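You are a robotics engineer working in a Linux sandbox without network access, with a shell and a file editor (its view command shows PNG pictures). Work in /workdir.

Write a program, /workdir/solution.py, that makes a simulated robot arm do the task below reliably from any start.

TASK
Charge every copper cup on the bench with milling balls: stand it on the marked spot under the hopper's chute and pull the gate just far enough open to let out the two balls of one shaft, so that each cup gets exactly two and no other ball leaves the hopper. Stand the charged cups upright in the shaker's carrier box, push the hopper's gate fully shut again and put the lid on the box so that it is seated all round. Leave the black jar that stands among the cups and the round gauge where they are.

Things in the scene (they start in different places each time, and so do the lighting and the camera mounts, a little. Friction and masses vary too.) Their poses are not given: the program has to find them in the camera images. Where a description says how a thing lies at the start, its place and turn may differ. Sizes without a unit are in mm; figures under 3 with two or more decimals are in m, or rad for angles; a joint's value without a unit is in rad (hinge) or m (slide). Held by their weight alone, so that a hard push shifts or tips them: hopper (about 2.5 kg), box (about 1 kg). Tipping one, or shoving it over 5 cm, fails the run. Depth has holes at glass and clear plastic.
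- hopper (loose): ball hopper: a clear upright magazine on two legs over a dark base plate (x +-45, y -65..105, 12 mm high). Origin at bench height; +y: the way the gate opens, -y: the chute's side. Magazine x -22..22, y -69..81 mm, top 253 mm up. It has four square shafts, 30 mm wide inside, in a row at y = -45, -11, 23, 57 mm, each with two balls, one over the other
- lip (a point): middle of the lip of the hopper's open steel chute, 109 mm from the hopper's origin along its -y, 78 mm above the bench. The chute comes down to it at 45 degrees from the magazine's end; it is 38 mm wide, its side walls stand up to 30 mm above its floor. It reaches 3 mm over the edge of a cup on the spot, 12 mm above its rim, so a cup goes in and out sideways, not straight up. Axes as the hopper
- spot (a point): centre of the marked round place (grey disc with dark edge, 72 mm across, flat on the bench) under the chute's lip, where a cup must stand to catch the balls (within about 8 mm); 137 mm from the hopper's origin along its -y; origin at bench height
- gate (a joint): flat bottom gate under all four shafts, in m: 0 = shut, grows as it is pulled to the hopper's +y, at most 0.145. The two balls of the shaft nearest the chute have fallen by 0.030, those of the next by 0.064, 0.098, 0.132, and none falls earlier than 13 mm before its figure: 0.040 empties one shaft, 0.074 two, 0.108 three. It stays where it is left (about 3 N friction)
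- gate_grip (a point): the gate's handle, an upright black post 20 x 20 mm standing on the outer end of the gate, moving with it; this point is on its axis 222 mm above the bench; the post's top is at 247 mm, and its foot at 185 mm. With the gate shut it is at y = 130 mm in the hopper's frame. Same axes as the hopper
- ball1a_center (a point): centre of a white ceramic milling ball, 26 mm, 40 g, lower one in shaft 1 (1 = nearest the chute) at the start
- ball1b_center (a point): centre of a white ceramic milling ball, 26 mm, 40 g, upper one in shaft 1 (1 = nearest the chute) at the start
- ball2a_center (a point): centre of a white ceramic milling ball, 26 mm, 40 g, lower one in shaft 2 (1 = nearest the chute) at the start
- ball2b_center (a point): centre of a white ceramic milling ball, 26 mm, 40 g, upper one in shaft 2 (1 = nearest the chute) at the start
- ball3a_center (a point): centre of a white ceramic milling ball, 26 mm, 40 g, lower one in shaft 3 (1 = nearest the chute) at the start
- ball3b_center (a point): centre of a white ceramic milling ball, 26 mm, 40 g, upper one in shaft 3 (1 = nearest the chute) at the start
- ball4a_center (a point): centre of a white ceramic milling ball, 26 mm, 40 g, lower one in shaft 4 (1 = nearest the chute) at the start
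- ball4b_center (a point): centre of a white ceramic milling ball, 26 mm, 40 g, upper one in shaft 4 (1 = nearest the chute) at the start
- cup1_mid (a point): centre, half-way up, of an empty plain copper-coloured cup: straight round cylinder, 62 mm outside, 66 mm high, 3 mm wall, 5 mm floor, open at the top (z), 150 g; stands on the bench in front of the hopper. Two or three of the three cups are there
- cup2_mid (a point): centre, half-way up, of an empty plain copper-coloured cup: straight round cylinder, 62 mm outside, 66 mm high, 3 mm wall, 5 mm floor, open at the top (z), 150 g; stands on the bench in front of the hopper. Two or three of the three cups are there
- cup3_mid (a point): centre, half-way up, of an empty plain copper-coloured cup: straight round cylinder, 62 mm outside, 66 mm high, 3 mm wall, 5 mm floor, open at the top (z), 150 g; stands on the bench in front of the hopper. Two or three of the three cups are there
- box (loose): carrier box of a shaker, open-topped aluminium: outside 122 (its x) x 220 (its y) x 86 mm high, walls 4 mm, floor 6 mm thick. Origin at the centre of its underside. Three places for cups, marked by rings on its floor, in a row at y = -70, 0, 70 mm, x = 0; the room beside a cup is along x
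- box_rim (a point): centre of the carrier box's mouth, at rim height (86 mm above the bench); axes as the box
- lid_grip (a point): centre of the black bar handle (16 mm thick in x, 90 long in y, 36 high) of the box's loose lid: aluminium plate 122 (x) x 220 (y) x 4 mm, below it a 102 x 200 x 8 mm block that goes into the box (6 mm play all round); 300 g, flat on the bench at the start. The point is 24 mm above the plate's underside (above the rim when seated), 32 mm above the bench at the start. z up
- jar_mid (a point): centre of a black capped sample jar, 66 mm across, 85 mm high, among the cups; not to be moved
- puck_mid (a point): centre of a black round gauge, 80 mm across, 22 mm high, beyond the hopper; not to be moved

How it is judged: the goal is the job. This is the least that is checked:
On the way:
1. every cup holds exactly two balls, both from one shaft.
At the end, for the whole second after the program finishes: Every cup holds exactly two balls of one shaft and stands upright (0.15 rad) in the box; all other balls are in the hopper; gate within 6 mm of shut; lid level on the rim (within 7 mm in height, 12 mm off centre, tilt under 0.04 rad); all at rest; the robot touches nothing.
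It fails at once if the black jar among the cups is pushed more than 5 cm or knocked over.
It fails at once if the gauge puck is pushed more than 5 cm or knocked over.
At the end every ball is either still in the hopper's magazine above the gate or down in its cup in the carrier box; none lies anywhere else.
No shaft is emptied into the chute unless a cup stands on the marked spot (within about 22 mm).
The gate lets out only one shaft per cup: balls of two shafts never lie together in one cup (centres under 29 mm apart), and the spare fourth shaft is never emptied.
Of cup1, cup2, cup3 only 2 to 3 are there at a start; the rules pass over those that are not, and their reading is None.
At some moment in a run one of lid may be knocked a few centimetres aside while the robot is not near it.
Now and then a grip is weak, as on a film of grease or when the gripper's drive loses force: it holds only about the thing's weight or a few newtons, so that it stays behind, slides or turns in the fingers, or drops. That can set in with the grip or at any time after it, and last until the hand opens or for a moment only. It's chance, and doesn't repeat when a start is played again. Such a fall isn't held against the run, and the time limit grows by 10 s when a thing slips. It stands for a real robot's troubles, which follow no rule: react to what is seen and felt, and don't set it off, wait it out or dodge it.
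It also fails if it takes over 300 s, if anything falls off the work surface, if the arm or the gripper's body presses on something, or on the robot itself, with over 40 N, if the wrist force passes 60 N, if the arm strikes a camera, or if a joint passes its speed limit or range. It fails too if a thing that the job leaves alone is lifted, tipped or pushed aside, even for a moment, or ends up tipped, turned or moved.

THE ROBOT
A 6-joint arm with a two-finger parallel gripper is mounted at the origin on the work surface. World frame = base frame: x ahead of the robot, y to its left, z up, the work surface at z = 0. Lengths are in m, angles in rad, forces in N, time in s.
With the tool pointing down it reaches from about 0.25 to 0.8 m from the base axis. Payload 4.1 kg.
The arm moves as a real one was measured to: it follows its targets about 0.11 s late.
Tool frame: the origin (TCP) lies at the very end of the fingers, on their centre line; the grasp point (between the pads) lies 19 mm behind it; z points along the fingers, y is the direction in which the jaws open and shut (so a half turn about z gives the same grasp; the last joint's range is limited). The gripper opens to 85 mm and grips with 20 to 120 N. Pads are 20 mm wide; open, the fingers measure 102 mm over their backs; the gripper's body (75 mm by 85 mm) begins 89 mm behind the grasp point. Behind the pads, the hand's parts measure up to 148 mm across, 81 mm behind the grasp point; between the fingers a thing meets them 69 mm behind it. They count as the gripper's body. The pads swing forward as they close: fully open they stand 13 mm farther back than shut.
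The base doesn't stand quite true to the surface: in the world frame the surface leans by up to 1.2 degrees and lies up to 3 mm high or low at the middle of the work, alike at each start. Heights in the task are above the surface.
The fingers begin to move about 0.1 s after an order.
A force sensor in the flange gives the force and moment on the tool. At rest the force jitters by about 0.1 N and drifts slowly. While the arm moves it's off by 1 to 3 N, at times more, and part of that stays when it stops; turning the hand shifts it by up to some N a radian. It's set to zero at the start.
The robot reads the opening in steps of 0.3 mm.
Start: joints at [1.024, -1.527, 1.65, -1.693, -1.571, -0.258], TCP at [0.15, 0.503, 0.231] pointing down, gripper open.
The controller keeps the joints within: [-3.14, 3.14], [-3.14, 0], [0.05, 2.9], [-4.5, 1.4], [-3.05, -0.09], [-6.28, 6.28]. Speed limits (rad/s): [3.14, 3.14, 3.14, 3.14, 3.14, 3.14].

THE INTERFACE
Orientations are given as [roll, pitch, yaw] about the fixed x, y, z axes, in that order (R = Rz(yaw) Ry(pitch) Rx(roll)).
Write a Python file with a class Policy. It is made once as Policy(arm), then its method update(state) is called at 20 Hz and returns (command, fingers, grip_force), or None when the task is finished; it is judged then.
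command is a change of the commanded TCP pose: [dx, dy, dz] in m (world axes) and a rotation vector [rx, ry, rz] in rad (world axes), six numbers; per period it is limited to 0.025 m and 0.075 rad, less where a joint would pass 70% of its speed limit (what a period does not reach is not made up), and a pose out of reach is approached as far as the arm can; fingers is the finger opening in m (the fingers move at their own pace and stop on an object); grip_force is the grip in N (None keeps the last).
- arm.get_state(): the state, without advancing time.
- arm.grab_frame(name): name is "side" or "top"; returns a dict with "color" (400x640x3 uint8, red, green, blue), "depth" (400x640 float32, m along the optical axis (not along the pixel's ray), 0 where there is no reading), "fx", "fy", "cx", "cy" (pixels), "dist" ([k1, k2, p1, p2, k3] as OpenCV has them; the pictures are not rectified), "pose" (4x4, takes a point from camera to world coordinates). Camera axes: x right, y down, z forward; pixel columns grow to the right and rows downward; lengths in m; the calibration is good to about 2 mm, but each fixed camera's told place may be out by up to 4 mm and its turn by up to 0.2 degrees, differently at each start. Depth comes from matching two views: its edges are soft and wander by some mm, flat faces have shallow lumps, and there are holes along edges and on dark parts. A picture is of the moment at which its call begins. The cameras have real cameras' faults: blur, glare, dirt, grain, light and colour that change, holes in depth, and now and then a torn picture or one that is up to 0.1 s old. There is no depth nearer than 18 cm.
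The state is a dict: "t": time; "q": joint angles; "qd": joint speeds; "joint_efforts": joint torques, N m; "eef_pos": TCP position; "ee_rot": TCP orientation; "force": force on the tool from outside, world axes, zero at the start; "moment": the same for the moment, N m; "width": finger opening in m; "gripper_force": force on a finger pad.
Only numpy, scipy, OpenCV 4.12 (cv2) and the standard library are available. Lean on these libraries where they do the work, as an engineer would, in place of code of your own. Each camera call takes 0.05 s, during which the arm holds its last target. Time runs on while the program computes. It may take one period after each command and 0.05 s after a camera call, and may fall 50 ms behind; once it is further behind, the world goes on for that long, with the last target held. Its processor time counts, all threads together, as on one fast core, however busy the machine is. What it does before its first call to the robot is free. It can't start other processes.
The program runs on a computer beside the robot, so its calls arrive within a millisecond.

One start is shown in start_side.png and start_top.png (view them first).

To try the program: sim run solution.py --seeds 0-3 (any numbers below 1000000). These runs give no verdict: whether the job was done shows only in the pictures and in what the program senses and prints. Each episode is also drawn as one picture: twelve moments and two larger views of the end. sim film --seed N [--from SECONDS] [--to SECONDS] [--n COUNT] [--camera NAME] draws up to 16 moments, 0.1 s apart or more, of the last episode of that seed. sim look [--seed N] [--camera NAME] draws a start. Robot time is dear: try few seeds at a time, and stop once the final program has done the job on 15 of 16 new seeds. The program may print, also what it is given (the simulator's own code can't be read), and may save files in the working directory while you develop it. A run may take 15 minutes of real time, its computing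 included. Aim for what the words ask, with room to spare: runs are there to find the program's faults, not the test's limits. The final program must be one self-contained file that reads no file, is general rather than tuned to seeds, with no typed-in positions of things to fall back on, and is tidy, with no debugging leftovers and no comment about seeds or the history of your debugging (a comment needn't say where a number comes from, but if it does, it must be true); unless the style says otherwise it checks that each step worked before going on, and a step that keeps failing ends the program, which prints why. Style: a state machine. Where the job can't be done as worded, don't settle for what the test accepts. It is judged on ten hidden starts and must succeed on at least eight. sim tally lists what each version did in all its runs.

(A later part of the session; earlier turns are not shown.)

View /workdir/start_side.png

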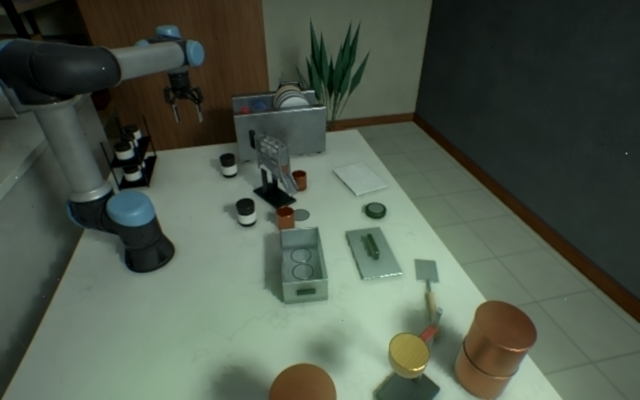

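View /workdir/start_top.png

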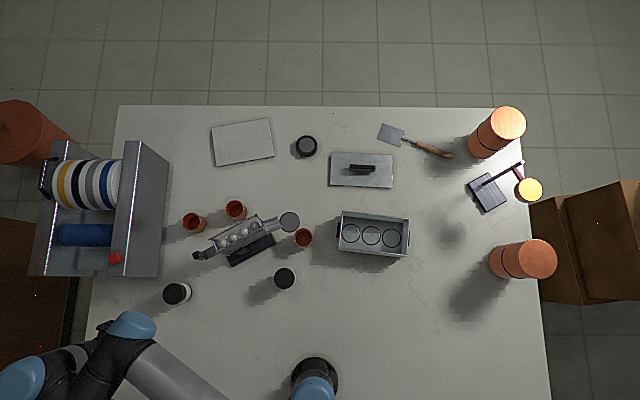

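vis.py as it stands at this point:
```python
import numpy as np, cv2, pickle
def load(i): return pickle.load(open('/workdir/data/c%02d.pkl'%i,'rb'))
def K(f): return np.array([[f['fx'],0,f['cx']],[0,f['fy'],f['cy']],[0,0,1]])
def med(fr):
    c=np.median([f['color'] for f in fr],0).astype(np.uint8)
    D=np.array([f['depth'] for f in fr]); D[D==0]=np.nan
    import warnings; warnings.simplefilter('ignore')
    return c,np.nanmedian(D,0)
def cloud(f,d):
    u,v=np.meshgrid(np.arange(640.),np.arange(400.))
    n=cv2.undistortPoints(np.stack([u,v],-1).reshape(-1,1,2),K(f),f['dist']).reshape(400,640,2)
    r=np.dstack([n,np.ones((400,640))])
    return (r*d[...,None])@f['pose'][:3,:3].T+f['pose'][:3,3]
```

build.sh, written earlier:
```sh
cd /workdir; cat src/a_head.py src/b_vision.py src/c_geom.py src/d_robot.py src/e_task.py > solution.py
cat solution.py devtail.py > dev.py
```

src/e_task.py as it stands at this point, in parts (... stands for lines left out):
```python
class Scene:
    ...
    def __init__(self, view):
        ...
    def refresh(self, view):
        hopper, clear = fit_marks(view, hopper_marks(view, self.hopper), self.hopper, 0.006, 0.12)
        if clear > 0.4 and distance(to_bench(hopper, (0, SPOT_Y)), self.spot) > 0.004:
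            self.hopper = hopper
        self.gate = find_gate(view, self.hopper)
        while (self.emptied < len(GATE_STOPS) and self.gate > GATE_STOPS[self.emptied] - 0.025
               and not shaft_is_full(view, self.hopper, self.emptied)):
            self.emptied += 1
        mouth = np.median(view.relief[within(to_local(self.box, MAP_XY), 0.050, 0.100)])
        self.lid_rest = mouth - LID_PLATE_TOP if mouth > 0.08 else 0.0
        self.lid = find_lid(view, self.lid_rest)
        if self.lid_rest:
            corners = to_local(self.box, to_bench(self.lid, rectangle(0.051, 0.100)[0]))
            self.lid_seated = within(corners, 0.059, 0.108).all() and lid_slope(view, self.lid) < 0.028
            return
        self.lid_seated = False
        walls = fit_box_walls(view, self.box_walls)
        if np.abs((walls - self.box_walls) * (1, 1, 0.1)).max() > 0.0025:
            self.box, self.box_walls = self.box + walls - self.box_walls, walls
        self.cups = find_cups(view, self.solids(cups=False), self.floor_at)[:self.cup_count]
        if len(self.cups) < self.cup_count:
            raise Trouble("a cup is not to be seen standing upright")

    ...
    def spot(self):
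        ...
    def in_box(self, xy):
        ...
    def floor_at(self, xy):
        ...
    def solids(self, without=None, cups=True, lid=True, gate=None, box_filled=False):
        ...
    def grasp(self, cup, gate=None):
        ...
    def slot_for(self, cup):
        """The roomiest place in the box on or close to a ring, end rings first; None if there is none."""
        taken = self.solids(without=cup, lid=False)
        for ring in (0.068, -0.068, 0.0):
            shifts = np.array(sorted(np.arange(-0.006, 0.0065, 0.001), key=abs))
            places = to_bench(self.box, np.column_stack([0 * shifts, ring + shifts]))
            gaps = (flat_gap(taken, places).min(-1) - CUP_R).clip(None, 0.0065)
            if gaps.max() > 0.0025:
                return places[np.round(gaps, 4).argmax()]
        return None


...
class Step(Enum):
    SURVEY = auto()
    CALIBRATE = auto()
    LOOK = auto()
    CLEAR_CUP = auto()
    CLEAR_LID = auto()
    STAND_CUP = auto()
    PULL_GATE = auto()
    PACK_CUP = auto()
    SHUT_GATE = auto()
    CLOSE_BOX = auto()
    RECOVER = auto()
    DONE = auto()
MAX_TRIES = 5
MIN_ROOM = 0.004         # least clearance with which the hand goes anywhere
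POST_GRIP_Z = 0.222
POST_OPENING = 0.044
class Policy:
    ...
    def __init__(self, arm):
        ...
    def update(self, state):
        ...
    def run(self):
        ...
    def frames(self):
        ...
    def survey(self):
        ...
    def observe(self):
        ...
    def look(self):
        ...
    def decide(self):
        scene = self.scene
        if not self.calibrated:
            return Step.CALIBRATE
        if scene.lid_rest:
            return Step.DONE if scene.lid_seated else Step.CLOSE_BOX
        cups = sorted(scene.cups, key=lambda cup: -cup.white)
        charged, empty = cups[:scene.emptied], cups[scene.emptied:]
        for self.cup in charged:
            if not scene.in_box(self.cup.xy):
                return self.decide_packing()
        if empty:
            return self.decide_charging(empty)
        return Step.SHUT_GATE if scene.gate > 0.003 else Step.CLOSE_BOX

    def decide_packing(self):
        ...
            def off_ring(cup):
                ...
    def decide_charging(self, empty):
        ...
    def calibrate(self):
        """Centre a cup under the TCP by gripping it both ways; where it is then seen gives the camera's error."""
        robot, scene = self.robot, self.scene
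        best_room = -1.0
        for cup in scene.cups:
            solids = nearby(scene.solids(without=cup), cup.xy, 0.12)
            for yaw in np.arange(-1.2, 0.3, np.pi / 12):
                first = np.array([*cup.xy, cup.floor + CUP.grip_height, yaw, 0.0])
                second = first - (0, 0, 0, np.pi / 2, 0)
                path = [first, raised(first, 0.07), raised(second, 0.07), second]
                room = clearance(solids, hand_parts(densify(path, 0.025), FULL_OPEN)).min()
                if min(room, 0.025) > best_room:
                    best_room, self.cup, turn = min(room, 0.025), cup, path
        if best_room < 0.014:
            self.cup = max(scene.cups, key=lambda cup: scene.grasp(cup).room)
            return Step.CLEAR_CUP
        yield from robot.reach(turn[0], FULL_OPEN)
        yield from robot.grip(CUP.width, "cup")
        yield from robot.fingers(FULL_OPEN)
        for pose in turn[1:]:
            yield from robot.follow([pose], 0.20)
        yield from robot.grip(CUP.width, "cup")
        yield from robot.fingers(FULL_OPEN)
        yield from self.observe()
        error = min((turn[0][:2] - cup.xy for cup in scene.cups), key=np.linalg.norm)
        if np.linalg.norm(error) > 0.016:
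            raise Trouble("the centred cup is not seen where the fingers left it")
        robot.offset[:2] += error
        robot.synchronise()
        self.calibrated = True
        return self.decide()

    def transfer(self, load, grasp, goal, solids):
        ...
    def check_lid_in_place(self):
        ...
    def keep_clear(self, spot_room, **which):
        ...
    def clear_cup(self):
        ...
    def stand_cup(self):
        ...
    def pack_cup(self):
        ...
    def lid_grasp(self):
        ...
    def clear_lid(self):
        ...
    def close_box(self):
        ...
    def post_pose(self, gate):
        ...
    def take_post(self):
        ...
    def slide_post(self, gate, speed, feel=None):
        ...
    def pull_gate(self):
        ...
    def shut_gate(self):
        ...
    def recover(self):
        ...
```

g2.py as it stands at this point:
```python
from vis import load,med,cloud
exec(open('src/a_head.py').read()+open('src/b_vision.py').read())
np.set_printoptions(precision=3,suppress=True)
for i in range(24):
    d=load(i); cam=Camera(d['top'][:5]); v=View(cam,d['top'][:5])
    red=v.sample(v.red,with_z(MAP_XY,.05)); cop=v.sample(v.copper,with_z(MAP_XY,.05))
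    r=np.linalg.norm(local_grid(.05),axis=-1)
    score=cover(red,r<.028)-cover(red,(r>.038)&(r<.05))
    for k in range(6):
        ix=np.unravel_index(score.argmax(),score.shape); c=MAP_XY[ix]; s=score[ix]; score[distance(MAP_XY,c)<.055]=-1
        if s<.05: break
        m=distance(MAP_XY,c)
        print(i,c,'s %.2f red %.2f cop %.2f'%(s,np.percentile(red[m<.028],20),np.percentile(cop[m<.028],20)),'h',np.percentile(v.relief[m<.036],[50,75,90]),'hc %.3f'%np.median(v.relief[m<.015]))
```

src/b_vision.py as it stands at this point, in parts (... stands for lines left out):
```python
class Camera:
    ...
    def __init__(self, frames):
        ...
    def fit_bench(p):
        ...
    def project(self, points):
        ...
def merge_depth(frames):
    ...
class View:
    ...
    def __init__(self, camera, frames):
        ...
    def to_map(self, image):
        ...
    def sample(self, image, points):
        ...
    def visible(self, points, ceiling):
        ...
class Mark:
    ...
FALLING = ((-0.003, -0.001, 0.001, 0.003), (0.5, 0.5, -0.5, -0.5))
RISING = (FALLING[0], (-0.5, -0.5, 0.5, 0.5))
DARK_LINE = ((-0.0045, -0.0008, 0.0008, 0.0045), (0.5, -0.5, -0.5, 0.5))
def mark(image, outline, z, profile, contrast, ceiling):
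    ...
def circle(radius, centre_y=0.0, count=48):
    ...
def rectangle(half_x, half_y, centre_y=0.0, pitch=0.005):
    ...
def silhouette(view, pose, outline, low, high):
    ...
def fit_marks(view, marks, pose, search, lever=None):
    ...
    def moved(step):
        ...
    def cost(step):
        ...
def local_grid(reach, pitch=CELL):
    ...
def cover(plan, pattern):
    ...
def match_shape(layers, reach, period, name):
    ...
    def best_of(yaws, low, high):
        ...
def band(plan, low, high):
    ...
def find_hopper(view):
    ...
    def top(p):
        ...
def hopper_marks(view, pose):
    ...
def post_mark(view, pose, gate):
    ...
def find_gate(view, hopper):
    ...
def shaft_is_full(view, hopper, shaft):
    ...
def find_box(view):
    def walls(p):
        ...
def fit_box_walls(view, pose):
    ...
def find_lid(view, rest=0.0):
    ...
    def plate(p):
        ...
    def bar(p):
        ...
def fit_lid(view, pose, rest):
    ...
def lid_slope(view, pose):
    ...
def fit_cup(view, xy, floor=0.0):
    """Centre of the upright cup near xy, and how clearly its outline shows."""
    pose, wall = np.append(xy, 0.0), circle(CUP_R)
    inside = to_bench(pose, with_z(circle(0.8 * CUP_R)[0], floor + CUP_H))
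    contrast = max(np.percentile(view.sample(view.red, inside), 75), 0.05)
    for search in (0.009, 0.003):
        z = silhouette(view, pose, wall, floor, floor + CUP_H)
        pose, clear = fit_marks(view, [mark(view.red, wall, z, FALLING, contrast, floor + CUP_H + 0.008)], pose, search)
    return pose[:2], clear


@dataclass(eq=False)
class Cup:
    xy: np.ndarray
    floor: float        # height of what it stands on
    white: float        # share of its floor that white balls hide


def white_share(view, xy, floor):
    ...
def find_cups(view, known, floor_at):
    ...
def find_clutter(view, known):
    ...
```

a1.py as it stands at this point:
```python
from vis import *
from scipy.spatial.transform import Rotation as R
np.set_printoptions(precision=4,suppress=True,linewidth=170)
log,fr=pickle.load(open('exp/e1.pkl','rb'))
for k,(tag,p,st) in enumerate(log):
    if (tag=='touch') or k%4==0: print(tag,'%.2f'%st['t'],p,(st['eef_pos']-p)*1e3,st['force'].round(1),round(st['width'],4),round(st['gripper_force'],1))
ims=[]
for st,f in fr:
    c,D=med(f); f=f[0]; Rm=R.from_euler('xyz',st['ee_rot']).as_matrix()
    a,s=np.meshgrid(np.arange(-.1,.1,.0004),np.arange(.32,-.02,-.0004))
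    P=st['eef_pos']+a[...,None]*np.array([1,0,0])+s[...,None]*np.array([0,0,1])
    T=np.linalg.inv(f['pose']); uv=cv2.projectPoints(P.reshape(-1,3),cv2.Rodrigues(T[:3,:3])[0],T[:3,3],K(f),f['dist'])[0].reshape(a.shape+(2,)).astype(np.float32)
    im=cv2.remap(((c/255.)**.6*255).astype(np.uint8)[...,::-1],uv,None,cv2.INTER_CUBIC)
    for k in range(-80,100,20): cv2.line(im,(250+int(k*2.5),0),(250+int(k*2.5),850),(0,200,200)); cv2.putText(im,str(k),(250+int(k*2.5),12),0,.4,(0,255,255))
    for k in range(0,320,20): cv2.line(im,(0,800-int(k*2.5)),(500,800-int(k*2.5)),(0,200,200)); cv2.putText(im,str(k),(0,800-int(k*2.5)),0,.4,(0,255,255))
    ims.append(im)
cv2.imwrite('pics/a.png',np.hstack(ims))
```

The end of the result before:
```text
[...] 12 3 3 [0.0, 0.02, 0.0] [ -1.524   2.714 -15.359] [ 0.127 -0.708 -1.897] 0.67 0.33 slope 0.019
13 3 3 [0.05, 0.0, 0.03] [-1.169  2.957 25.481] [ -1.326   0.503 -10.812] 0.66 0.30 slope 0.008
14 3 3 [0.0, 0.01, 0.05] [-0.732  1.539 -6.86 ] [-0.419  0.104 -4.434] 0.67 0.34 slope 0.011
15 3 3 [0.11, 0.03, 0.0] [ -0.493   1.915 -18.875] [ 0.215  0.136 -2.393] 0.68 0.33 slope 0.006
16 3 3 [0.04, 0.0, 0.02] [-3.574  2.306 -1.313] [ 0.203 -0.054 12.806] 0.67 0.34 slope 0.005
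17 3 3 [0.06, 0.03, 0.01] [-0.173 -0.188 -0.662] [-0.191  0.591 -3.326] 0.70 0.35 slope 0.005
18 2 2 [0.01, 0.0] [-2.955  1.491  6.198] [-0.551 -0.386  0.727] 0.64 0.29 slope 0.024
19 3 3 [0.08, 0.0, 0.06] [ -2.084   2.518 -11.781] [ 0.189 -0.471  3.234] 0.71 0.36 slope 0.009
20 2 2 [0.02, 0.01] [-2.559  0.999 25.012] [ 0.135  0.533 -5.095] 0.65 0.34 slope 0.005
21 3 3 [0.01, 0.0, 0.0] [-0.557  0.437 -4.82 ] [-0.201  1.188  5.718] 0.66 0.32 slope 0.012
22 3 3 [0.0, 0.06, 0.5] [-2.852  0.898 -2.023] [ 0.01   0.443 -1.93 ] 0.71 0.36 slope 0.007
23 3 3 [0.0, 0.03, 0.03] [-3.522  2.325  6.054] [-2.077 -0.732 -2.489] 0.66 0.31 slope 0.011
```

```bash
cd /workdir; python3 - <<'E'
s=open('src/e_task.py').read()
s=s.replace('''        while (self.emptied < len(GATE_STOPS) and self.gate > GATE_STOPS[self.emptied] - 0.025
               and not shaft_is_full(view, self.hopper, self.emptied)):
            self.emptied += 1
''','''        if (self.emptied < self.cup_count and self.gate > GATE_STOPS[self.emptied] - 0.025
                and not shaft_is_full(view, self.hopper, self.emptied)):
            self.emptied += 1
            min(self.cups, key=lambda cup: distance(cup.xy, self.spot)).charged = True
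''')
s=s.replace("lid_slope(view, self.lid) < 0.028","lid_slope(view, self.lid) < 0.05").replace(".max() > 0.0025:\n            self.box,",".max() > 0.004:\n            self.box,")
s=s.replace('''        self.cups = find_cups(view, self.solids(cups=False), self.floor_at)[:self.cup_count]
        if len(self.cups) < self.cup_count:
            raise Trouble("a cup is not to be seen standing upright")
''','''        seen = find_cups(view, self.solids(cups=False), self.floor_at)[:self.cup_count]
        if len(seen) < self.cup_count:
            raise Trouble("a cup is not to be seen standing upright")
        moves = [[min(distance(old.xy, new.xy), 0.04) for new in seen] for old in self.cups]
        for old, new in zip(*optimize.linear_sum_assignment(moves)):
            seen[new].charged = self.cups[old].charged
        self.cups = seen
''')
s=s.replace('''        cups = sorted(scene.cups, key=lambda cup: -cup.white)
        charged, empty = cups[:scene.emptied], cups[scene.emptied:]
        for self.cup in charged:
            if not scene.in_box(self.cup.xy):
                return self.decide_packing()
''','''        for cup in scene.cups:
            if cup.charged and not scene.in_box(cup.xy):
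                self.cup = cup
                return self.decide_packing()
        empty = [cup for cup in scene.cups if not cup.charged]
''')
open('src/e_task.py','w').write(s)
s=open('src/b_vision.py').read()
s=s.replace("white balls hide\n","white balls hide\n    charged: bool = False\n")
open('src/b_vision.py','w').write(s)
E
bash build.sh; time sim run dev.py --seeds 3
```

```text
seed 3: ran (142.79 s, 7.84 s of it while the program computed)
  peaks (forces smoothed over 0.04 s; joint_speed as a share of its limit): {'wrist_N': 10.0, 'joint_speed': 0.57}
  printed:
    /workdir/runs/r1799225164618822889.pkl
      0.0 SURVEY     0.1s F0 gate 0.0 em 0 S[-81.6 379.9]w0.03 S[-141.3  238.6]w0.00 S[-190.8  103.6]w0.01 lid[193.  -15.7]0.299 r0.000
      0.1 CALIBRATE 12.8s F5 gate 0.5 em 0 S[-80.9 377.7]w0.05 S[-141.4  238.5]w0.00 S[-190.8  103.6]w0.02 lid[192.9 -15.8]0.296 r0.000 off[-1.4939  1.7204  0.    ]
     12.8 STAND_CUP  9.8s F7 early -0.3
     22.6 LOOK       3.6s F5 gate 0.6 em 0 S[-80.8 377.7]w0.05 S[-141.6  238.3]w0.00 S[-1.1  1.5]w0.12 lid[192.7 -15. ]0.292 r0.000
     26.2 PULL_GATE  5.8s F6 early 
    32.0 s: the arm did not reach its target (in PULL_GATE)
     32.0 RECOVER    0.4s F5 early 
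     32.4 LOOK       1.1s F3 gate 0.6 em 0 S[-80.8 377.7]w0.05 S[-141.6  238.3]w0.00 S[-1.1  1.5]w0.12 lid[192.7 -15. ]0.292 r0.000
    33.5 s: the arm did not reach its target (in LOOK)
     33.5 RECOVER    0.4s F2 early 
     34.0 LOOK       1.9s F4 gate 40.7 em 1 S[-80.9 377.7]w0.06 S[-141.6  238.3]w0.00 S[-0.2 -5.8]w0.50 lid[192.8 -15.5]0.297 r0.000
     35.9 PACK_CUP  11.5s F12 early 0.7
     47.4 LOOK       2.6s F5 gate 40.7 em 1 S[-80.9 377.8]w0.05 S[-141.4  238.4]w0.00 B[ 1.  66.6]w0.63 lid[151.3 -23.2]0.304 r0.000
     50.0 STAND_CUP 10.2s F7 early -0.6
     60.2 LOOK       3.6s F5 gate 40.7 em 1 S[-80.8 377.9]w0.05 S[ 0.4 -1.4]w0.08 B[ 1.  66.6]w0.62 lid[151.4 -22.8]0.288 r0.000
     63.8 PULL_GATE  5.6s F6 early 
    69.4 s: the arm did not reach its target (in PULL_GATE)
     69.4 RECOVER    0.4s F6 early 
     69.8 LOOK       1.2s F3 gate 40.7 em 1 S[-80.8 377.9]w0.05 S[ 0.4 -1.4]w0.08 B[ 1.  66.6]w0.62 lid[151.4 -22.8]0.288 r0.000
    71.0 s: the arm did not reach its target (in LOOK)
     71.0 RECOVER    0.4s F2 early 
     71.4 LOOK       1.9s F4 gate 74.9 em 2 S[-80.9 377.8]w0.04 B[ 1.1 66.5]w0.61 S[  1.3 -10.1]w0.59 lid[151.4 -22.9]0.296 r0.000
     73.3 PACK_CUP  12.0s F7 early 0.4
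     85.2 LOOK       2.5s F3 gate 74.9 em 2 S[-80.8 377.8]w0.05 B[ 0.9 66.6]w0.61 B[ -0.2 -68.6]w0.62 lid[151.2 -22.1]0.279 r0.000
     87.7 STAND_CUP 12.2s F7 early -0.9
     99.9 LOOK       3.6s F3 gate 74.6 em 2 S[ 0.7 -1.1]w0.09 B[ 1.  66.6]w0.61 B[ -0.2 -68.6]w0.59 lid[151.6 -23.2]0.277 r0.000
    103.5 PULL_GATE  5.6s F6 early 
    109.0 s: the arm did not reach its target (in PULL_GATE)
    109.0 RECOVER    0.4s F5 early 
    109.4 LOOK       1.1s F3 gate 74.6 em 2 S[ 0.7 -1.1]w0.09 B[ 1.  66.6]w0.61 B[ -0.2 -68.6]w0.59 lid[151.6 -23.2]0.277 r0.000
    110.6 s: the arm did not reach its target (in LOOK)
    110.6 RECOVER    0.4s F2 early 
    111.0 LOOK       1.8s F4 gate 109.1 em 3 B[ 1.  66.6]w0.60 S[ -1.6 -16.4]w0.36 B[ -0.3 -68.6]w0.62 lid[151.7 -23.7]0.269 r0.000
    112.8 PACK_CUP  11.3s F9 early 0.6
    124.1 LOOK       2.5s F5 gate 109.0 em 3 B[ 1.  66.6]w0.60 S[ -1.6 -16.4]w0.36 B[ -0.3 -68.6]w0.62 lid[151.5 -23.5]0.288 r0.000
    126.6 s: a cup is not to be seen standing upright (in LOOK)
    126.6 RECOVER    1.1s F3 early 
    127.8 LOOK       0.0s F0 gate 109.0 em 3 B[ 1.  66.6]w0.60 S[ -1.6 -16.4]w0.36 B[ -0.3 -68.6]w0.62 lid[151.  -21.7]0.296 r0.000
    127.8 s: a cup is not to be seen standing upright (in LOOK)
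    127.8 RECOVER    1.1s F3 early 
    128.9 LOOK       0.0s F0 gate 109.0 em 3 B[ 1.  66.6]w0.60 S[ -1.6 -16.4]w0.36 B[ -0.3 -68.6]w0.62 lid[151.2 -22.3]0.275 r0.000
    128.9 s: a cup is not to be seen standing upright (in LOOK)
    128.9 RECOVER    1.2s F3 early 
    130.1 LOOK       0.0s F0 gate 109.1 em 3 B[ 0.8 66.7]w0.59 B[-0.  -1.3]w0.51 B[ -3.7 -86.5]w0.25 lid[151.4 -22.3]0.280 r0.000
    130.1 SHUT_GATE  7.1s F5 early 
    137.2 s: the arm did not reach its target (in SHUT_GATE)
    137.2 RECOVER    0.4s F3 early 
    137.6 LOOK       1.2s F3 gate 109.1 em 3 B[ 0.8 66.7]w0.59 B[-0.  -1.3]w0.51 B[ -3.7 -86.5]w0.25 lid[151.4 -22.3]0.280 r0.000
    138.7 s: the arm did not reach its target (in LOOK)
    138.7 RECOVER    0.4s F1 early 
    139.1 LOOK       1.6s F4 gate 5.5 em 3 B[ 0.8 66.7]w0.59 B[-0.  -1.3]w0.51 B[ -3.7 -86.5]w0.25 lid[151.3 -23.1]0.275 r0.000
    140.7 s: a cup is not to be seen standing upright (in LOOK)
    Stopped: RECOVER was needed more than 5 times; last trouble: a cup is not to be seen standing upright (in LOOK).
seed 3 drawn, picture: /workdir/pics/film_26_3.png
1 run

real	2m18.093s
user	0m0.014s
sys	0m0.010s
```

View /workdir/pics/film_26_3.png

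```bash
cd /workdir; cat > lg.py <<'E'
import pickle,sys,glob,numpy as np
np.set_printoptions(precision=1,suppress=True,linewidth=200)
f=sorted(glob.glob('runs/*.pkl'))[int(sys.argv[1])] if len(sys.argv[1])<4 else glob.glob('runs/*%s*.pkl'%sys.argv[1])[0]
L=pickle.load(open(f,'rb'))['log']; k=int(sys.argv[4]) if len(sys.argv)>4 else 1
for t,c,p,m,F,M,w,gf,ld,q in [l for l in L if float(sys.argv[2])<=l[0]<=float(sys.argv[3])][::k]:
    print('%.2f'%t,c,p[:3]*1e3,'%.2f %.2f'%(p[3],p[4]),(m-p[:3])*1e3,F,'%.1f %.1f'%(w*1e3,gf),ld,'q3 %.2f'%q[2])
E
python3 lg.py -1 29 34 2; python3 lg.py -1 45.5 47.4
cat > fr.py <<'E'
import pickle,sys,glob,numpy as np,cv2
from vis import med
fs=sorted(glob.glob(sorted(glob.glob('runs/*.pkl'))[int(sys.argv[1])][:-4]+'_*.fr'))
ims=[]
for k in map(int,sys.argv[2:]):
    st,cur,f=pickle.load(open(fs[k],'rb')); c,D=med(f)
    im=cv2.resize(c[120:300,200:460,::-1],None,fx=3,fy=3,interpolation=cv2.INTER_CUBIC); cv2.putText(im,'%d %.1f'%(k,st['t']),(5,20),0,.7,(0,0,255),2); ims.append(im)
if len(ims)%2: ims.append(ims[0]*0)
cv2.imwrite('pics/a.png',np.vstack([np.hstack(ims[j:j+2]) for j in range(0,len(ims),2)]))
E
python3 fr.py -1 2 3 6 8 9 10
```

View /workdir/pics/a.png

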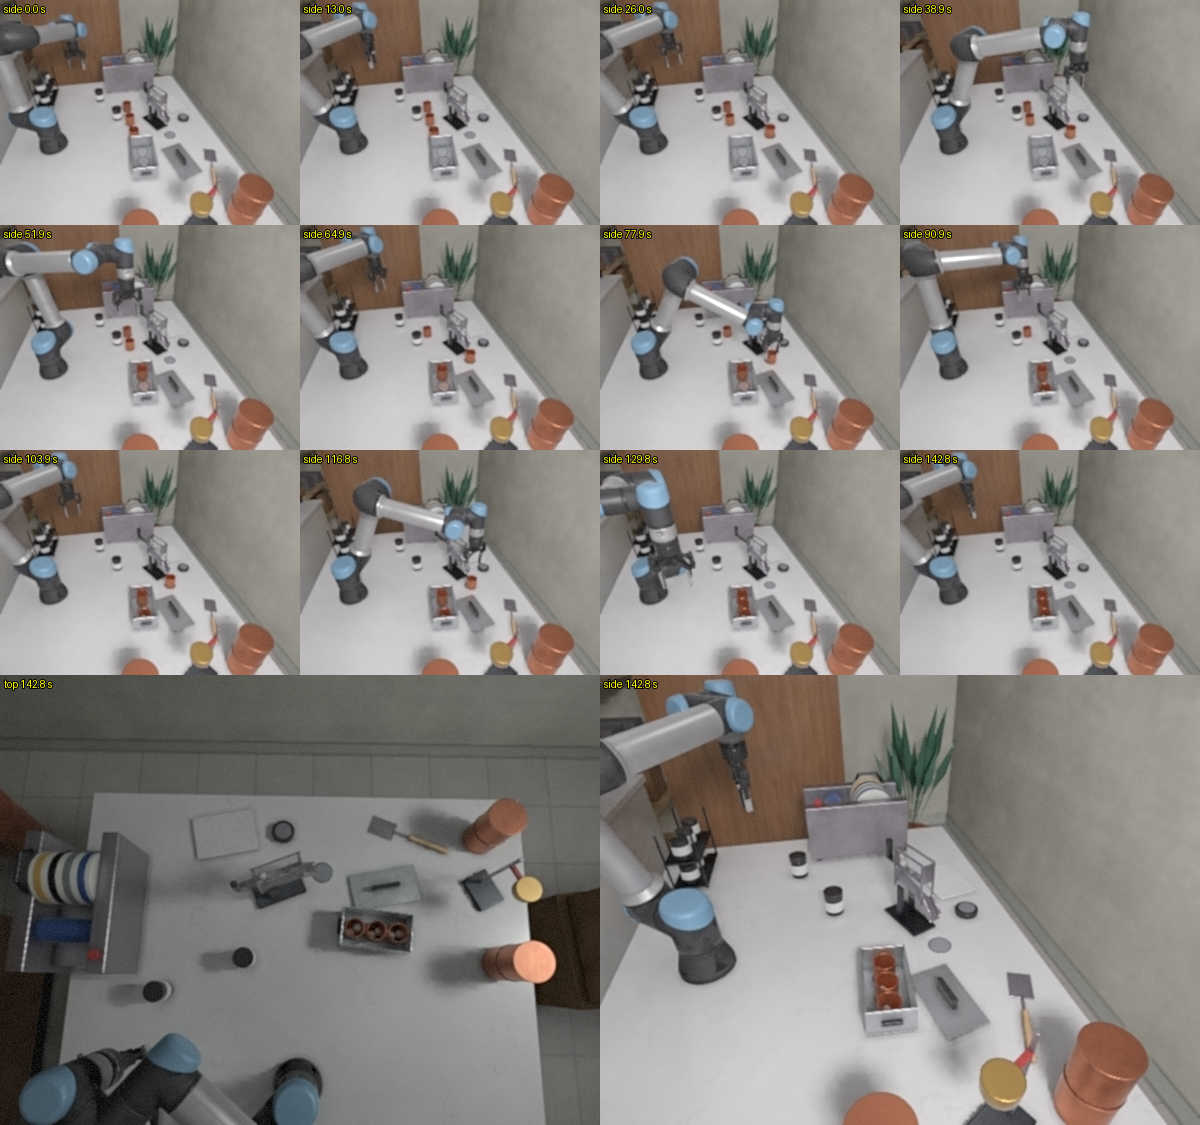

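```text
29.00 PULL_GATE [574.3 181.  265. ] -1.19 0.00 [ 0.2  0.  29.3] [ 0.8 -1.3  1.2] 43.9 0.0 None q3 1.28
29.10 PULL_GATE [574.3 181.  245. ] -1.19 0.00 [ 0.1  0.  30.8] [ 0.8 -1.1 -0. ] 43.9 0.0 None q3 1.33
29.20 PULL_GATE [574.3 181.  228.5] -1.19 0.00 [ 0.1  0.  27.4] [ 0.1 -2.2 -0.9] 43.9 0.0 None q3 1.38
29.30 PULL_GATE [574.3 181.  222. ] -1.19 0.00 [-0.1 -0.  15.4] [ 0.1 -1.5 -0.4] 43.9 0.0 None q3 1.42
29.40 PULL_GATE [574.3 181.  222. ] -1.19 0.00 [-0.3 -0.   3.8] [ 0.7 -0.9 -0.6] 43.9 0.0 None q3 1.45
29.50 PULL_GATE [574.3 181.  222. ] -1.19 0.00 [-0.3 -0.   0.5] [ 0.8 -1.1 -0.9] 43.9 0.0 None q3 1.46
29.60 PULL_GATE [574.3 181.  222. ] -1.19 0.00 [-0.2 -0.  -0. ] [ 1.1 -1.3 -0.6] 43.9 0.0 None q3 1.46
29.70 PULL_GATE [574.3 181.  222. ] -1.19 0.00 [-0.2 -0.  -0.1] [ 1.4 -1.3 -0.6] 38.0 0.0 None q3 1.46
29.80 PULL_GATE [574.3 181.  222. ] -1.19 0.00 [-0.2 -0.  -0.1] [ 1.4 -3.6  3.2] 23.1 2.9 None q3 1.46
29.90 PULL_GATE [574.3 181.  222. ] -1.19 0.00 [ 0.  -0.2  0.2] [ 0.9 -2.6  2.1] 18.8 23.2 None q3 1.46
30.00 PULL_GATE [574.3 181.  222. ] -1.19 0.00 [ 0.  -0.2  0.2] [ 1.1 -2.9  2.4] 18.8 23.2 None q3 1.46
30.10 PULL_GATE [573.2 183.8 222. ] -1.19 0.00 [ 1.1 -3.   0.2] [ 1.3 -3.4  2.3] 18.8 23.2 None q3 1.46
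30.20 PULL_GATE [572.  186.6 222. ] -1.19 0.00 [ 1.7 -4.5  0.2] [ 1.3 -5.   1.9] 18.8 23.2 None q3 1.46
30.30 PULL_GATE [570.9 189.4 222. ] -1.19 0.00 [ 1.8 -4.7  0.2] [ 1.4 -5.5  1.6] 18.8 23.2 None q3 1.46
30.40 PULL_GATE [569.8 192.2 222. ] -1.19 0.00 [ 1.8 -4.8  0.2] [ 0.9 -5.4  2.3] 18.8 23.2 None q3 1.46
30.50 PULL_GATE [568.7 195.  222. ] -1.19 0.00 [ 1.8 -4.8  0.2] [ 0.5 -5.4  1. ] 18.8 23.2 None q3 1.46
30.60 PULL_GATE [567.6 197.8 222. ] -1.19 0.00 [ 1.8 -4.8  0.2] [ 0.8 -5.1  2.2] 18.8 23.2 None q3 1.46
30.70 PULL_GATE [566.5 200.5 222. ] -1.19 0.00 [ 1.8 -4.8  0.2] [ 1.  -5.3  2.9] 18.8 23.2 None q3 1.46
30.80 PULL_GATE [565.4 203.3 222. ] -1.19 0.00 [ 1.8 -4.8  0.2] [ 0.9 -4.9  2.7] 18.8 23.2 None q3 1.46
30.90 PULL_GATE [564.2 206.1 222. ] -1.19 0.00 [ 1.8 -4.8  0.3] [ 0.7 -5.1  2.8] 18.8 23.2 None q3 1.46
31.00 PULL_GATE [563.1 208.9 222. ] -1.19 0.00 [ 1.8 -4.7  0.3] [ 0.8 -4.2  2.9] 18.8 23.3 None q3 1.46
31.10 PULL_GATE [562.  211.7 222. ] -1.19 0.00 [ 1.8 -4.7  0.3] [ 1.  -5.3  2.4] 18.8 23.3 None q3 1.46
31.20 PULL_GATE [560.9 214.5 222. ] -1.19 0.00 [ 1.8 -4.8  0.3] [ 1.  -4.9  3.3] 18.8 23.3 None q3 1.46
31.30 PULL_GATE [559.8 217.3 222. ] -1.19 0.00 [ 1.8 -4.8  0.3] [ 0.9 -5.2  2.7] 18.8 23.3 None q3 1.46
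31.40 PULL_GATE [559.8 217.3 222. ] -1.19 0.00 [ 0.8 -2.   0.3] [ 0.7 -4.2  2.9] 18.8 23.3 None q3 1.46
31.50 PULL_GATE [559.8 217.3 222. ] -1.19 0.00 [ 0.2 -0.7  0.3] [ 1.2 -4.5  2.6] 18.8 23.3 None q3 1.46
31.60 PULL_GATE [559.8 217.3 222. ] -1.19 0.00 [ 0.1 -0.4  0.3] [ 1.2 -4.7  1.8] 18.8 23.1 None q3 1.46
31.70 PULL_GATE [559.8 217.3 222. ] -1.19 0.00 [ 0.1 -0.4  0.2] [ 1.2 -4.6  2.1] 18.8 23.2 None q3 1.46
31.80 PULL_GATE [559.8 217.3 222. ] -1.19 0.00 [ 0.1 -0.4  0.2] [ 1.4 -4.7  2.1] 18.8 23.2 None q3 1.46
31.90 PULL_GATE [559.8 217.3 222. ] -1.19 0.00 [ 0.1 -0.4  0.2] [ 1.2 -4.6  2.2] 18.8 23.2 None q3 1.46
32.00 RECOVER [559.9 216.9 222.2] -1.19 0.00 [0. 0. 0.] [ 1.3 -4.8  2.2] 18.8 23.2 None q3 1.46
32.10 RECOVER [559.9 216.9 222.2] -1.19 0.00 [-0.  0. -0.] [ 1.  -4.8  2.2] 18.8 23.2 None q3 1.46
32.20 RECOVER [559.9 216.9 222.2] -1.19 0.00 [-0.3  0.3 -0.3] [ 0.6 -1.6 -1. ] 28.5 0.0 None q3 1.46
32.30 RECOVER [559.9 216.9 222.2] -1.19 0.00 [-0.3  0.4 -0.3] [ 0.4 -1.6 -0.8] 28.8 0.0 None q3 1.46
32.40 LOOK [559.9 216.9 224.7] -1.19 0.00 [-0.3  0.4 -2.8] [ 0.4 -1.8 -0.9] 28.8 0.0 None q3 1.46
32.50 LOOK [559.9 216.9 237.2] -1.19 0.00 [ -0.4   0.3 -14.4] [ 0.4 -2.  -2.4] 28.8 0.0 None q3 1.46
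32.60 LOOK [559.9 216.8 259.7] -1.19 0.00 [ -0.5   0.3 -29.4] [ 0.7 -2.7 -2.1] 28.8 0.0 None q3 1.44
32.70 LOOK [559.9 216.8 286.5] -1.19 0.00 [ -0.3   0.4 -39.1] [ 1.4 -1.  -1.4] 28.8 0.0 None q3 1.40
32.80 LOOK [559.9 216.8 303.2] -1.19 0.00 [  0.    0.4 -31.1] [-0.2 -1.1 -0.5] 28.8 0.0 None q3 1.34
32.90 LOOK [559.9 216.8 310. ] -1.19 0.00 [  0.1   0.4 -16.5] [ 1.1 -1.5  0.2] 28.8 0.0 None q3 1.29
33.00 LOOK [559.9 216.8 310. ] -1.19 0.00 [ 0.   0.4 -4.4] [ 0.1 -1.4  0. ] 28.8 0.0 None q3 1.25
33.10 LOOK [559.9 216.8 310. ] -1.19 0.00 [-0.1  0.4 -0.9] [ 0.4 -1.  -0.2] 28.8 0.0 None q3 1.24
33.20 LOOK [559.9 216.8 310. ] -1.19 0.00 [-0.2  0.4 -0.4] [ 0.3 -1.  -1. ] 28.8 0.0 None q3 1.24
33.30 LOOK [559.9 216.8 310. ] -1.19 0.00 [-0.3  0.4 -0.3] [ 0.6 -0.6 -1.2] 28.8 0.0 None q3 1.24
33.40 LOOK [559.9 216.8 310. ] -1.19 0.00 [-0.3  0.4 -0.3] [ 0.3 -1.  -1.1] 28.8 0.0 None q3 1.24
33.50 LOOK [559.9 216.8 310. ] -1.19 0.00 [-0.3  0.4 -0.3] [ 0.4 -1.2 -0.9] 28.8 0.0 None q3 1.24
33.60 RECOVER [559.6 217.2 309.7] -1.19 -0.00 [-0.  0.  0.] [ 0.2 -1.  -1.2] 28.8 0.0 None q3 1.24
33.70 RECOVER [559.6 217.2 309.7] -1.19 -0.00 [0. 0. 0.] [ 0.5 -0.9 -0.7] 34.7 0.0 None q3 1.24
33.80 RECOVER [559.6 217.2 309.7] -1.19 -0.00 [0. 0. 0.] [ 0.6 -1.  -1. ] 38.8 0.0 None q3 1.24
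33.90 RECOVER [559.6 217.2 309.7] -1.19 -0.00 [-0.  0.  0.] [ 0.5 -0.9 -1. ] 38.8 0.0 None q3 1.24
34.00 LOOK [559.6 217.2 309.8] -1.19 -0.00 [-0.   0.  -0.1] [ 0.4 -1.  -1. ] 38.8 0.0 None q3 1.24
45.53 PACK_CUP [ 480.2 -170.5   81. ] -3.24 0.00 [-0.1  0.1 12.2] [-2.1 -2.8 -2.6] 61.9 22.4 cup q3 1.96
45.58 PACK_CUP [ 480.2 -170.5   77. ] -3.24 0.00 [-0.1  0.1 12.2] [-2.6 -2.8 -2.6] 61.9 22.4 cup q3 1.96
45.63 PACK_CUP [ 480.2 -170.5   73. ] -3.24 0.00 [-0.1  0.1 12.2] [-2.  -2.4 -1.9] 61.9 22.4 cup q3 1.97
45.68 PACK_CUP [ 480.2 -170.5   69. ] -3.24 0.00 [-0.1  0.1 12.2] [-0.9 -2.6 -2. ] 61.9 22.4 cup q3 1.97
45.73 PACK_CUP [ 480.2 -170.5   65. ] -3.24 0.00 [-0.1  0.1 12.2] [-2.1 -2.7 -2.5] 61.9 22.4 cup q3 1.98
45.78 PACK_CUP [ 480.2 -170.5   61. ] -3.24 0.00 [-0.1  0.1 12.2] [-1.3 -2.6 -2.8] 61.9 22.4 cup q3 1.98
45.83 PACK_CUP [ 480.2 -170.5   57. ] -3.24 0.00 [-0.1  0.1 12.2] [-1.4 -1.9 -2.5] 61.9 22.4 cup q3 1.99
45.88 PACK_CUP [ 480.2 -170.5   53. ] -3.24 0.00 [-0.1  0.1 12.2] [-1.7 -2.6 -1.3] 61.9 22.4 cup q3 2.00
45.93 PACK_CUP [ 480.2 -170.5   49. ] -3.24 0.00 [-0.1  0.1 12.2] [-1.9 -2.8 -2.3] 61.9 22.4 cup q3 2.00
45.98 PACK_CUP [ 480.2 -170.5   45. ] -3.24 0.00 [-0.1  0.1 12.2] [-1.  -2.1 -2.6] 61.9 22.4 cup q3 2.01
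46.03 PACK_CUP [ 480.2 -170.5   41. ] -3.24 0.00 [-0.1  0.1 12.2] [-2.  -2.8 -2.4] 61.9 22.4 cup q3 2.01
46.08 PACK_CUP [ 480.2 -170.5   39. ] -3.24 0.00 [-0.1  0.1 10.2] [-2.2 -2.  -2.8] 61.9 22.4 cup q3 2.02
46.13 PACK_CUP [ 480.2 -170.5   39. ] -3.24 0.00 [-0.1  0.1  6.3] [-1.9 -2.6 -2.6] 61.9 22.4 cup q3 2.02
46.18 PACK_CUP [ 480.2 -170.5   39. ] -3.24 0.00 [-0.2  0.1  3. ] [-1.2 -2.  -3.7] 61.9 22.4 cup q3 2.03
46.23 PACK_CUP [ 480.2 -170.5   39. ] -3.24 0.00 [-0.2  0.2  1.1] [-1.2 -2.4 -2.5] 61.9 22.4 cup q3 2.03
46.28 PACK_CUP [ 480.2 -170.5   39. ] -3.24 0.00 [-0.3  0.2  0.3] [-1.3 -2.3 -2.7] 61.9 22.4 cup q3 2.03
46.33 PACK_CUP [ 480.2 -170.5   38.6] -3.24 0.00 [-0.2  0.1  0.4] [-1.6 -1.9 -2.5] 61.9 22.4 cup q3 2.03
46.38 PACK_CUP [ 480.2 -170.5   38.2] -3.24 0.00 [-0.2  0.1  0.7] [-1.4 -1.9 -2.5] 61.9 22.4 cup q3 2.03
46.43 PACK_CUP [ 480.2 -170.5   37.8] -3.24 0.00 [-0.1  0.1  0.9] [-1.2 -2.6 -2.2] 61.9 22.4 cup q3 2.03
46.48 PACK_CUP [ 480.2 -170.5   37.4] -3.24 0.00 [-0.1  0.1  1. ] [-1.1 -2.2 -2.6] 61.9 22.4 cup q3 2.03
46.53 PACK_CUP [ 480.2 -170.5   37. ] -3.24 0.00 [-0.1  0.1  1.1] [-1.2 -2.2 -2.5] 61.9 22.4 cup q3 2.03
46.58 PACK_CUP [ 480.2 -170.5   36.6] -3.24 0.00 [-0.1  0.1  1.1] [-1.6 -2.8 -2.5] 61.9 22.4 cup q3 2.03
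46.63 PACK_CUP [ 480.2 -170.5   36.2] -3.24 0.00 [-0.1  0.1  1.1] [-1.6 -2.9 -2.1] 61.9 22.4 cup q3 2.03
46.68 PACK_CUP [ 480.2 -170.5   35.8] -3.24 0.00 [-0.1  0.1  1.1] [-1.3 -2.7 -1.2] 61.9 22.5 cup q3 2.03
46.73 PACK_CUP [ 480.2 -170.5   36.7] -3.24 0.00 [0. 0. 0.] [-3.2 -1.3  7.8] 61.9 23.3 cup q3 2.03
46.78 PACK_CUP [ 480.2 -170.5   36.7] -3.24 0.00 [ 0.2 -0.1 -0.1] [-3.5 -0.9 11.7] 61.9 23.6 cup q3 2.03
46.83 PACK_CUP [ 480.2 -170.5   36.7] -3.24 0.00 [ 0.2 -0.2  0. ] [-2.4 -2.   5.2] 61.9 23.1 cup q3 2.03
46.88 PACK_CUP [ 480.2 -170.5   36.7] -3.24 0.00 [ 0.1 -0.1  0.1] [-1.4 -3.   1.9] 61.9 22.8 cup q3 2.03
46.93 PACK_CUP [ 480.2 -170.5   36.7] -3.24 0.00 [ 0.1 -0.1  0.1] [-0.8 -3.2  1. ] 61.9 22.7 cup q3 2.03
46.98 PACK_CUP [ 480.2 -170.5   36.7] -3.24 0.00 [ 0.1 -0.1  0.1] [-0.6 -3.3  0.6] 61.9 22.7 cup q3 2.03
47.03 PACK_CUP [ 480.2 -170.5   36.7] -3.24 0.00 [ 0.1 -0.1  0.1] [-1.  -2.9  0.7] 61.9 22.7 None q3 2.03
47.08 PACK_CUP [ 480.2 -170.5   36.7] -3.24 0.00 [ 0.1 -0.1  0.1] [-0.5 -3.1  1.1] 61.9 22.7 None q3 2.03
47.13 PACK_CUP [ 480.2 -170.5   36.7] -3.24 0.00 [ 0.1 -0.1  0.1] [-0.7 -3.   0.9] 61.9 22.7 None q3 2.03
47.18 PACK_CUP [ 480.2 -170.5   36.7] -3.24 0.00 [-0. -0.  0.] [-1.2 -2.8 -0.3] 67.8 0.0 None q3 2.03
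47.23 PACK_CUP [ 480.2 -170.5   36.7] -3.24 0.00 [ 0. -0.  0.] [-1.5 -2.7 -0.6] 71.7 0.0 None q3 2.03
47.28 PACK_CUP [ 480.2 -170.5   36.7] -3.24 0.00 [-0.  0.  0.] [-1.5 -2.7 -0.5] 72.0 0.0 None q3 2.03
47.33 PACK_CUP [ 480.2 -170.5   36.7] -3.24 0.00 [-0. -0.  0.] [-1.6 -2.8 -0.7] 72.0 0.0 None q3 2.03
47.38 PACK_CUP [ 480.2 -170.5   36.7] -3.24 0.00 [0. 0. 0.] [-1.3 -2.7 -0.5] 72.0 0.0 None q3 2.03
```

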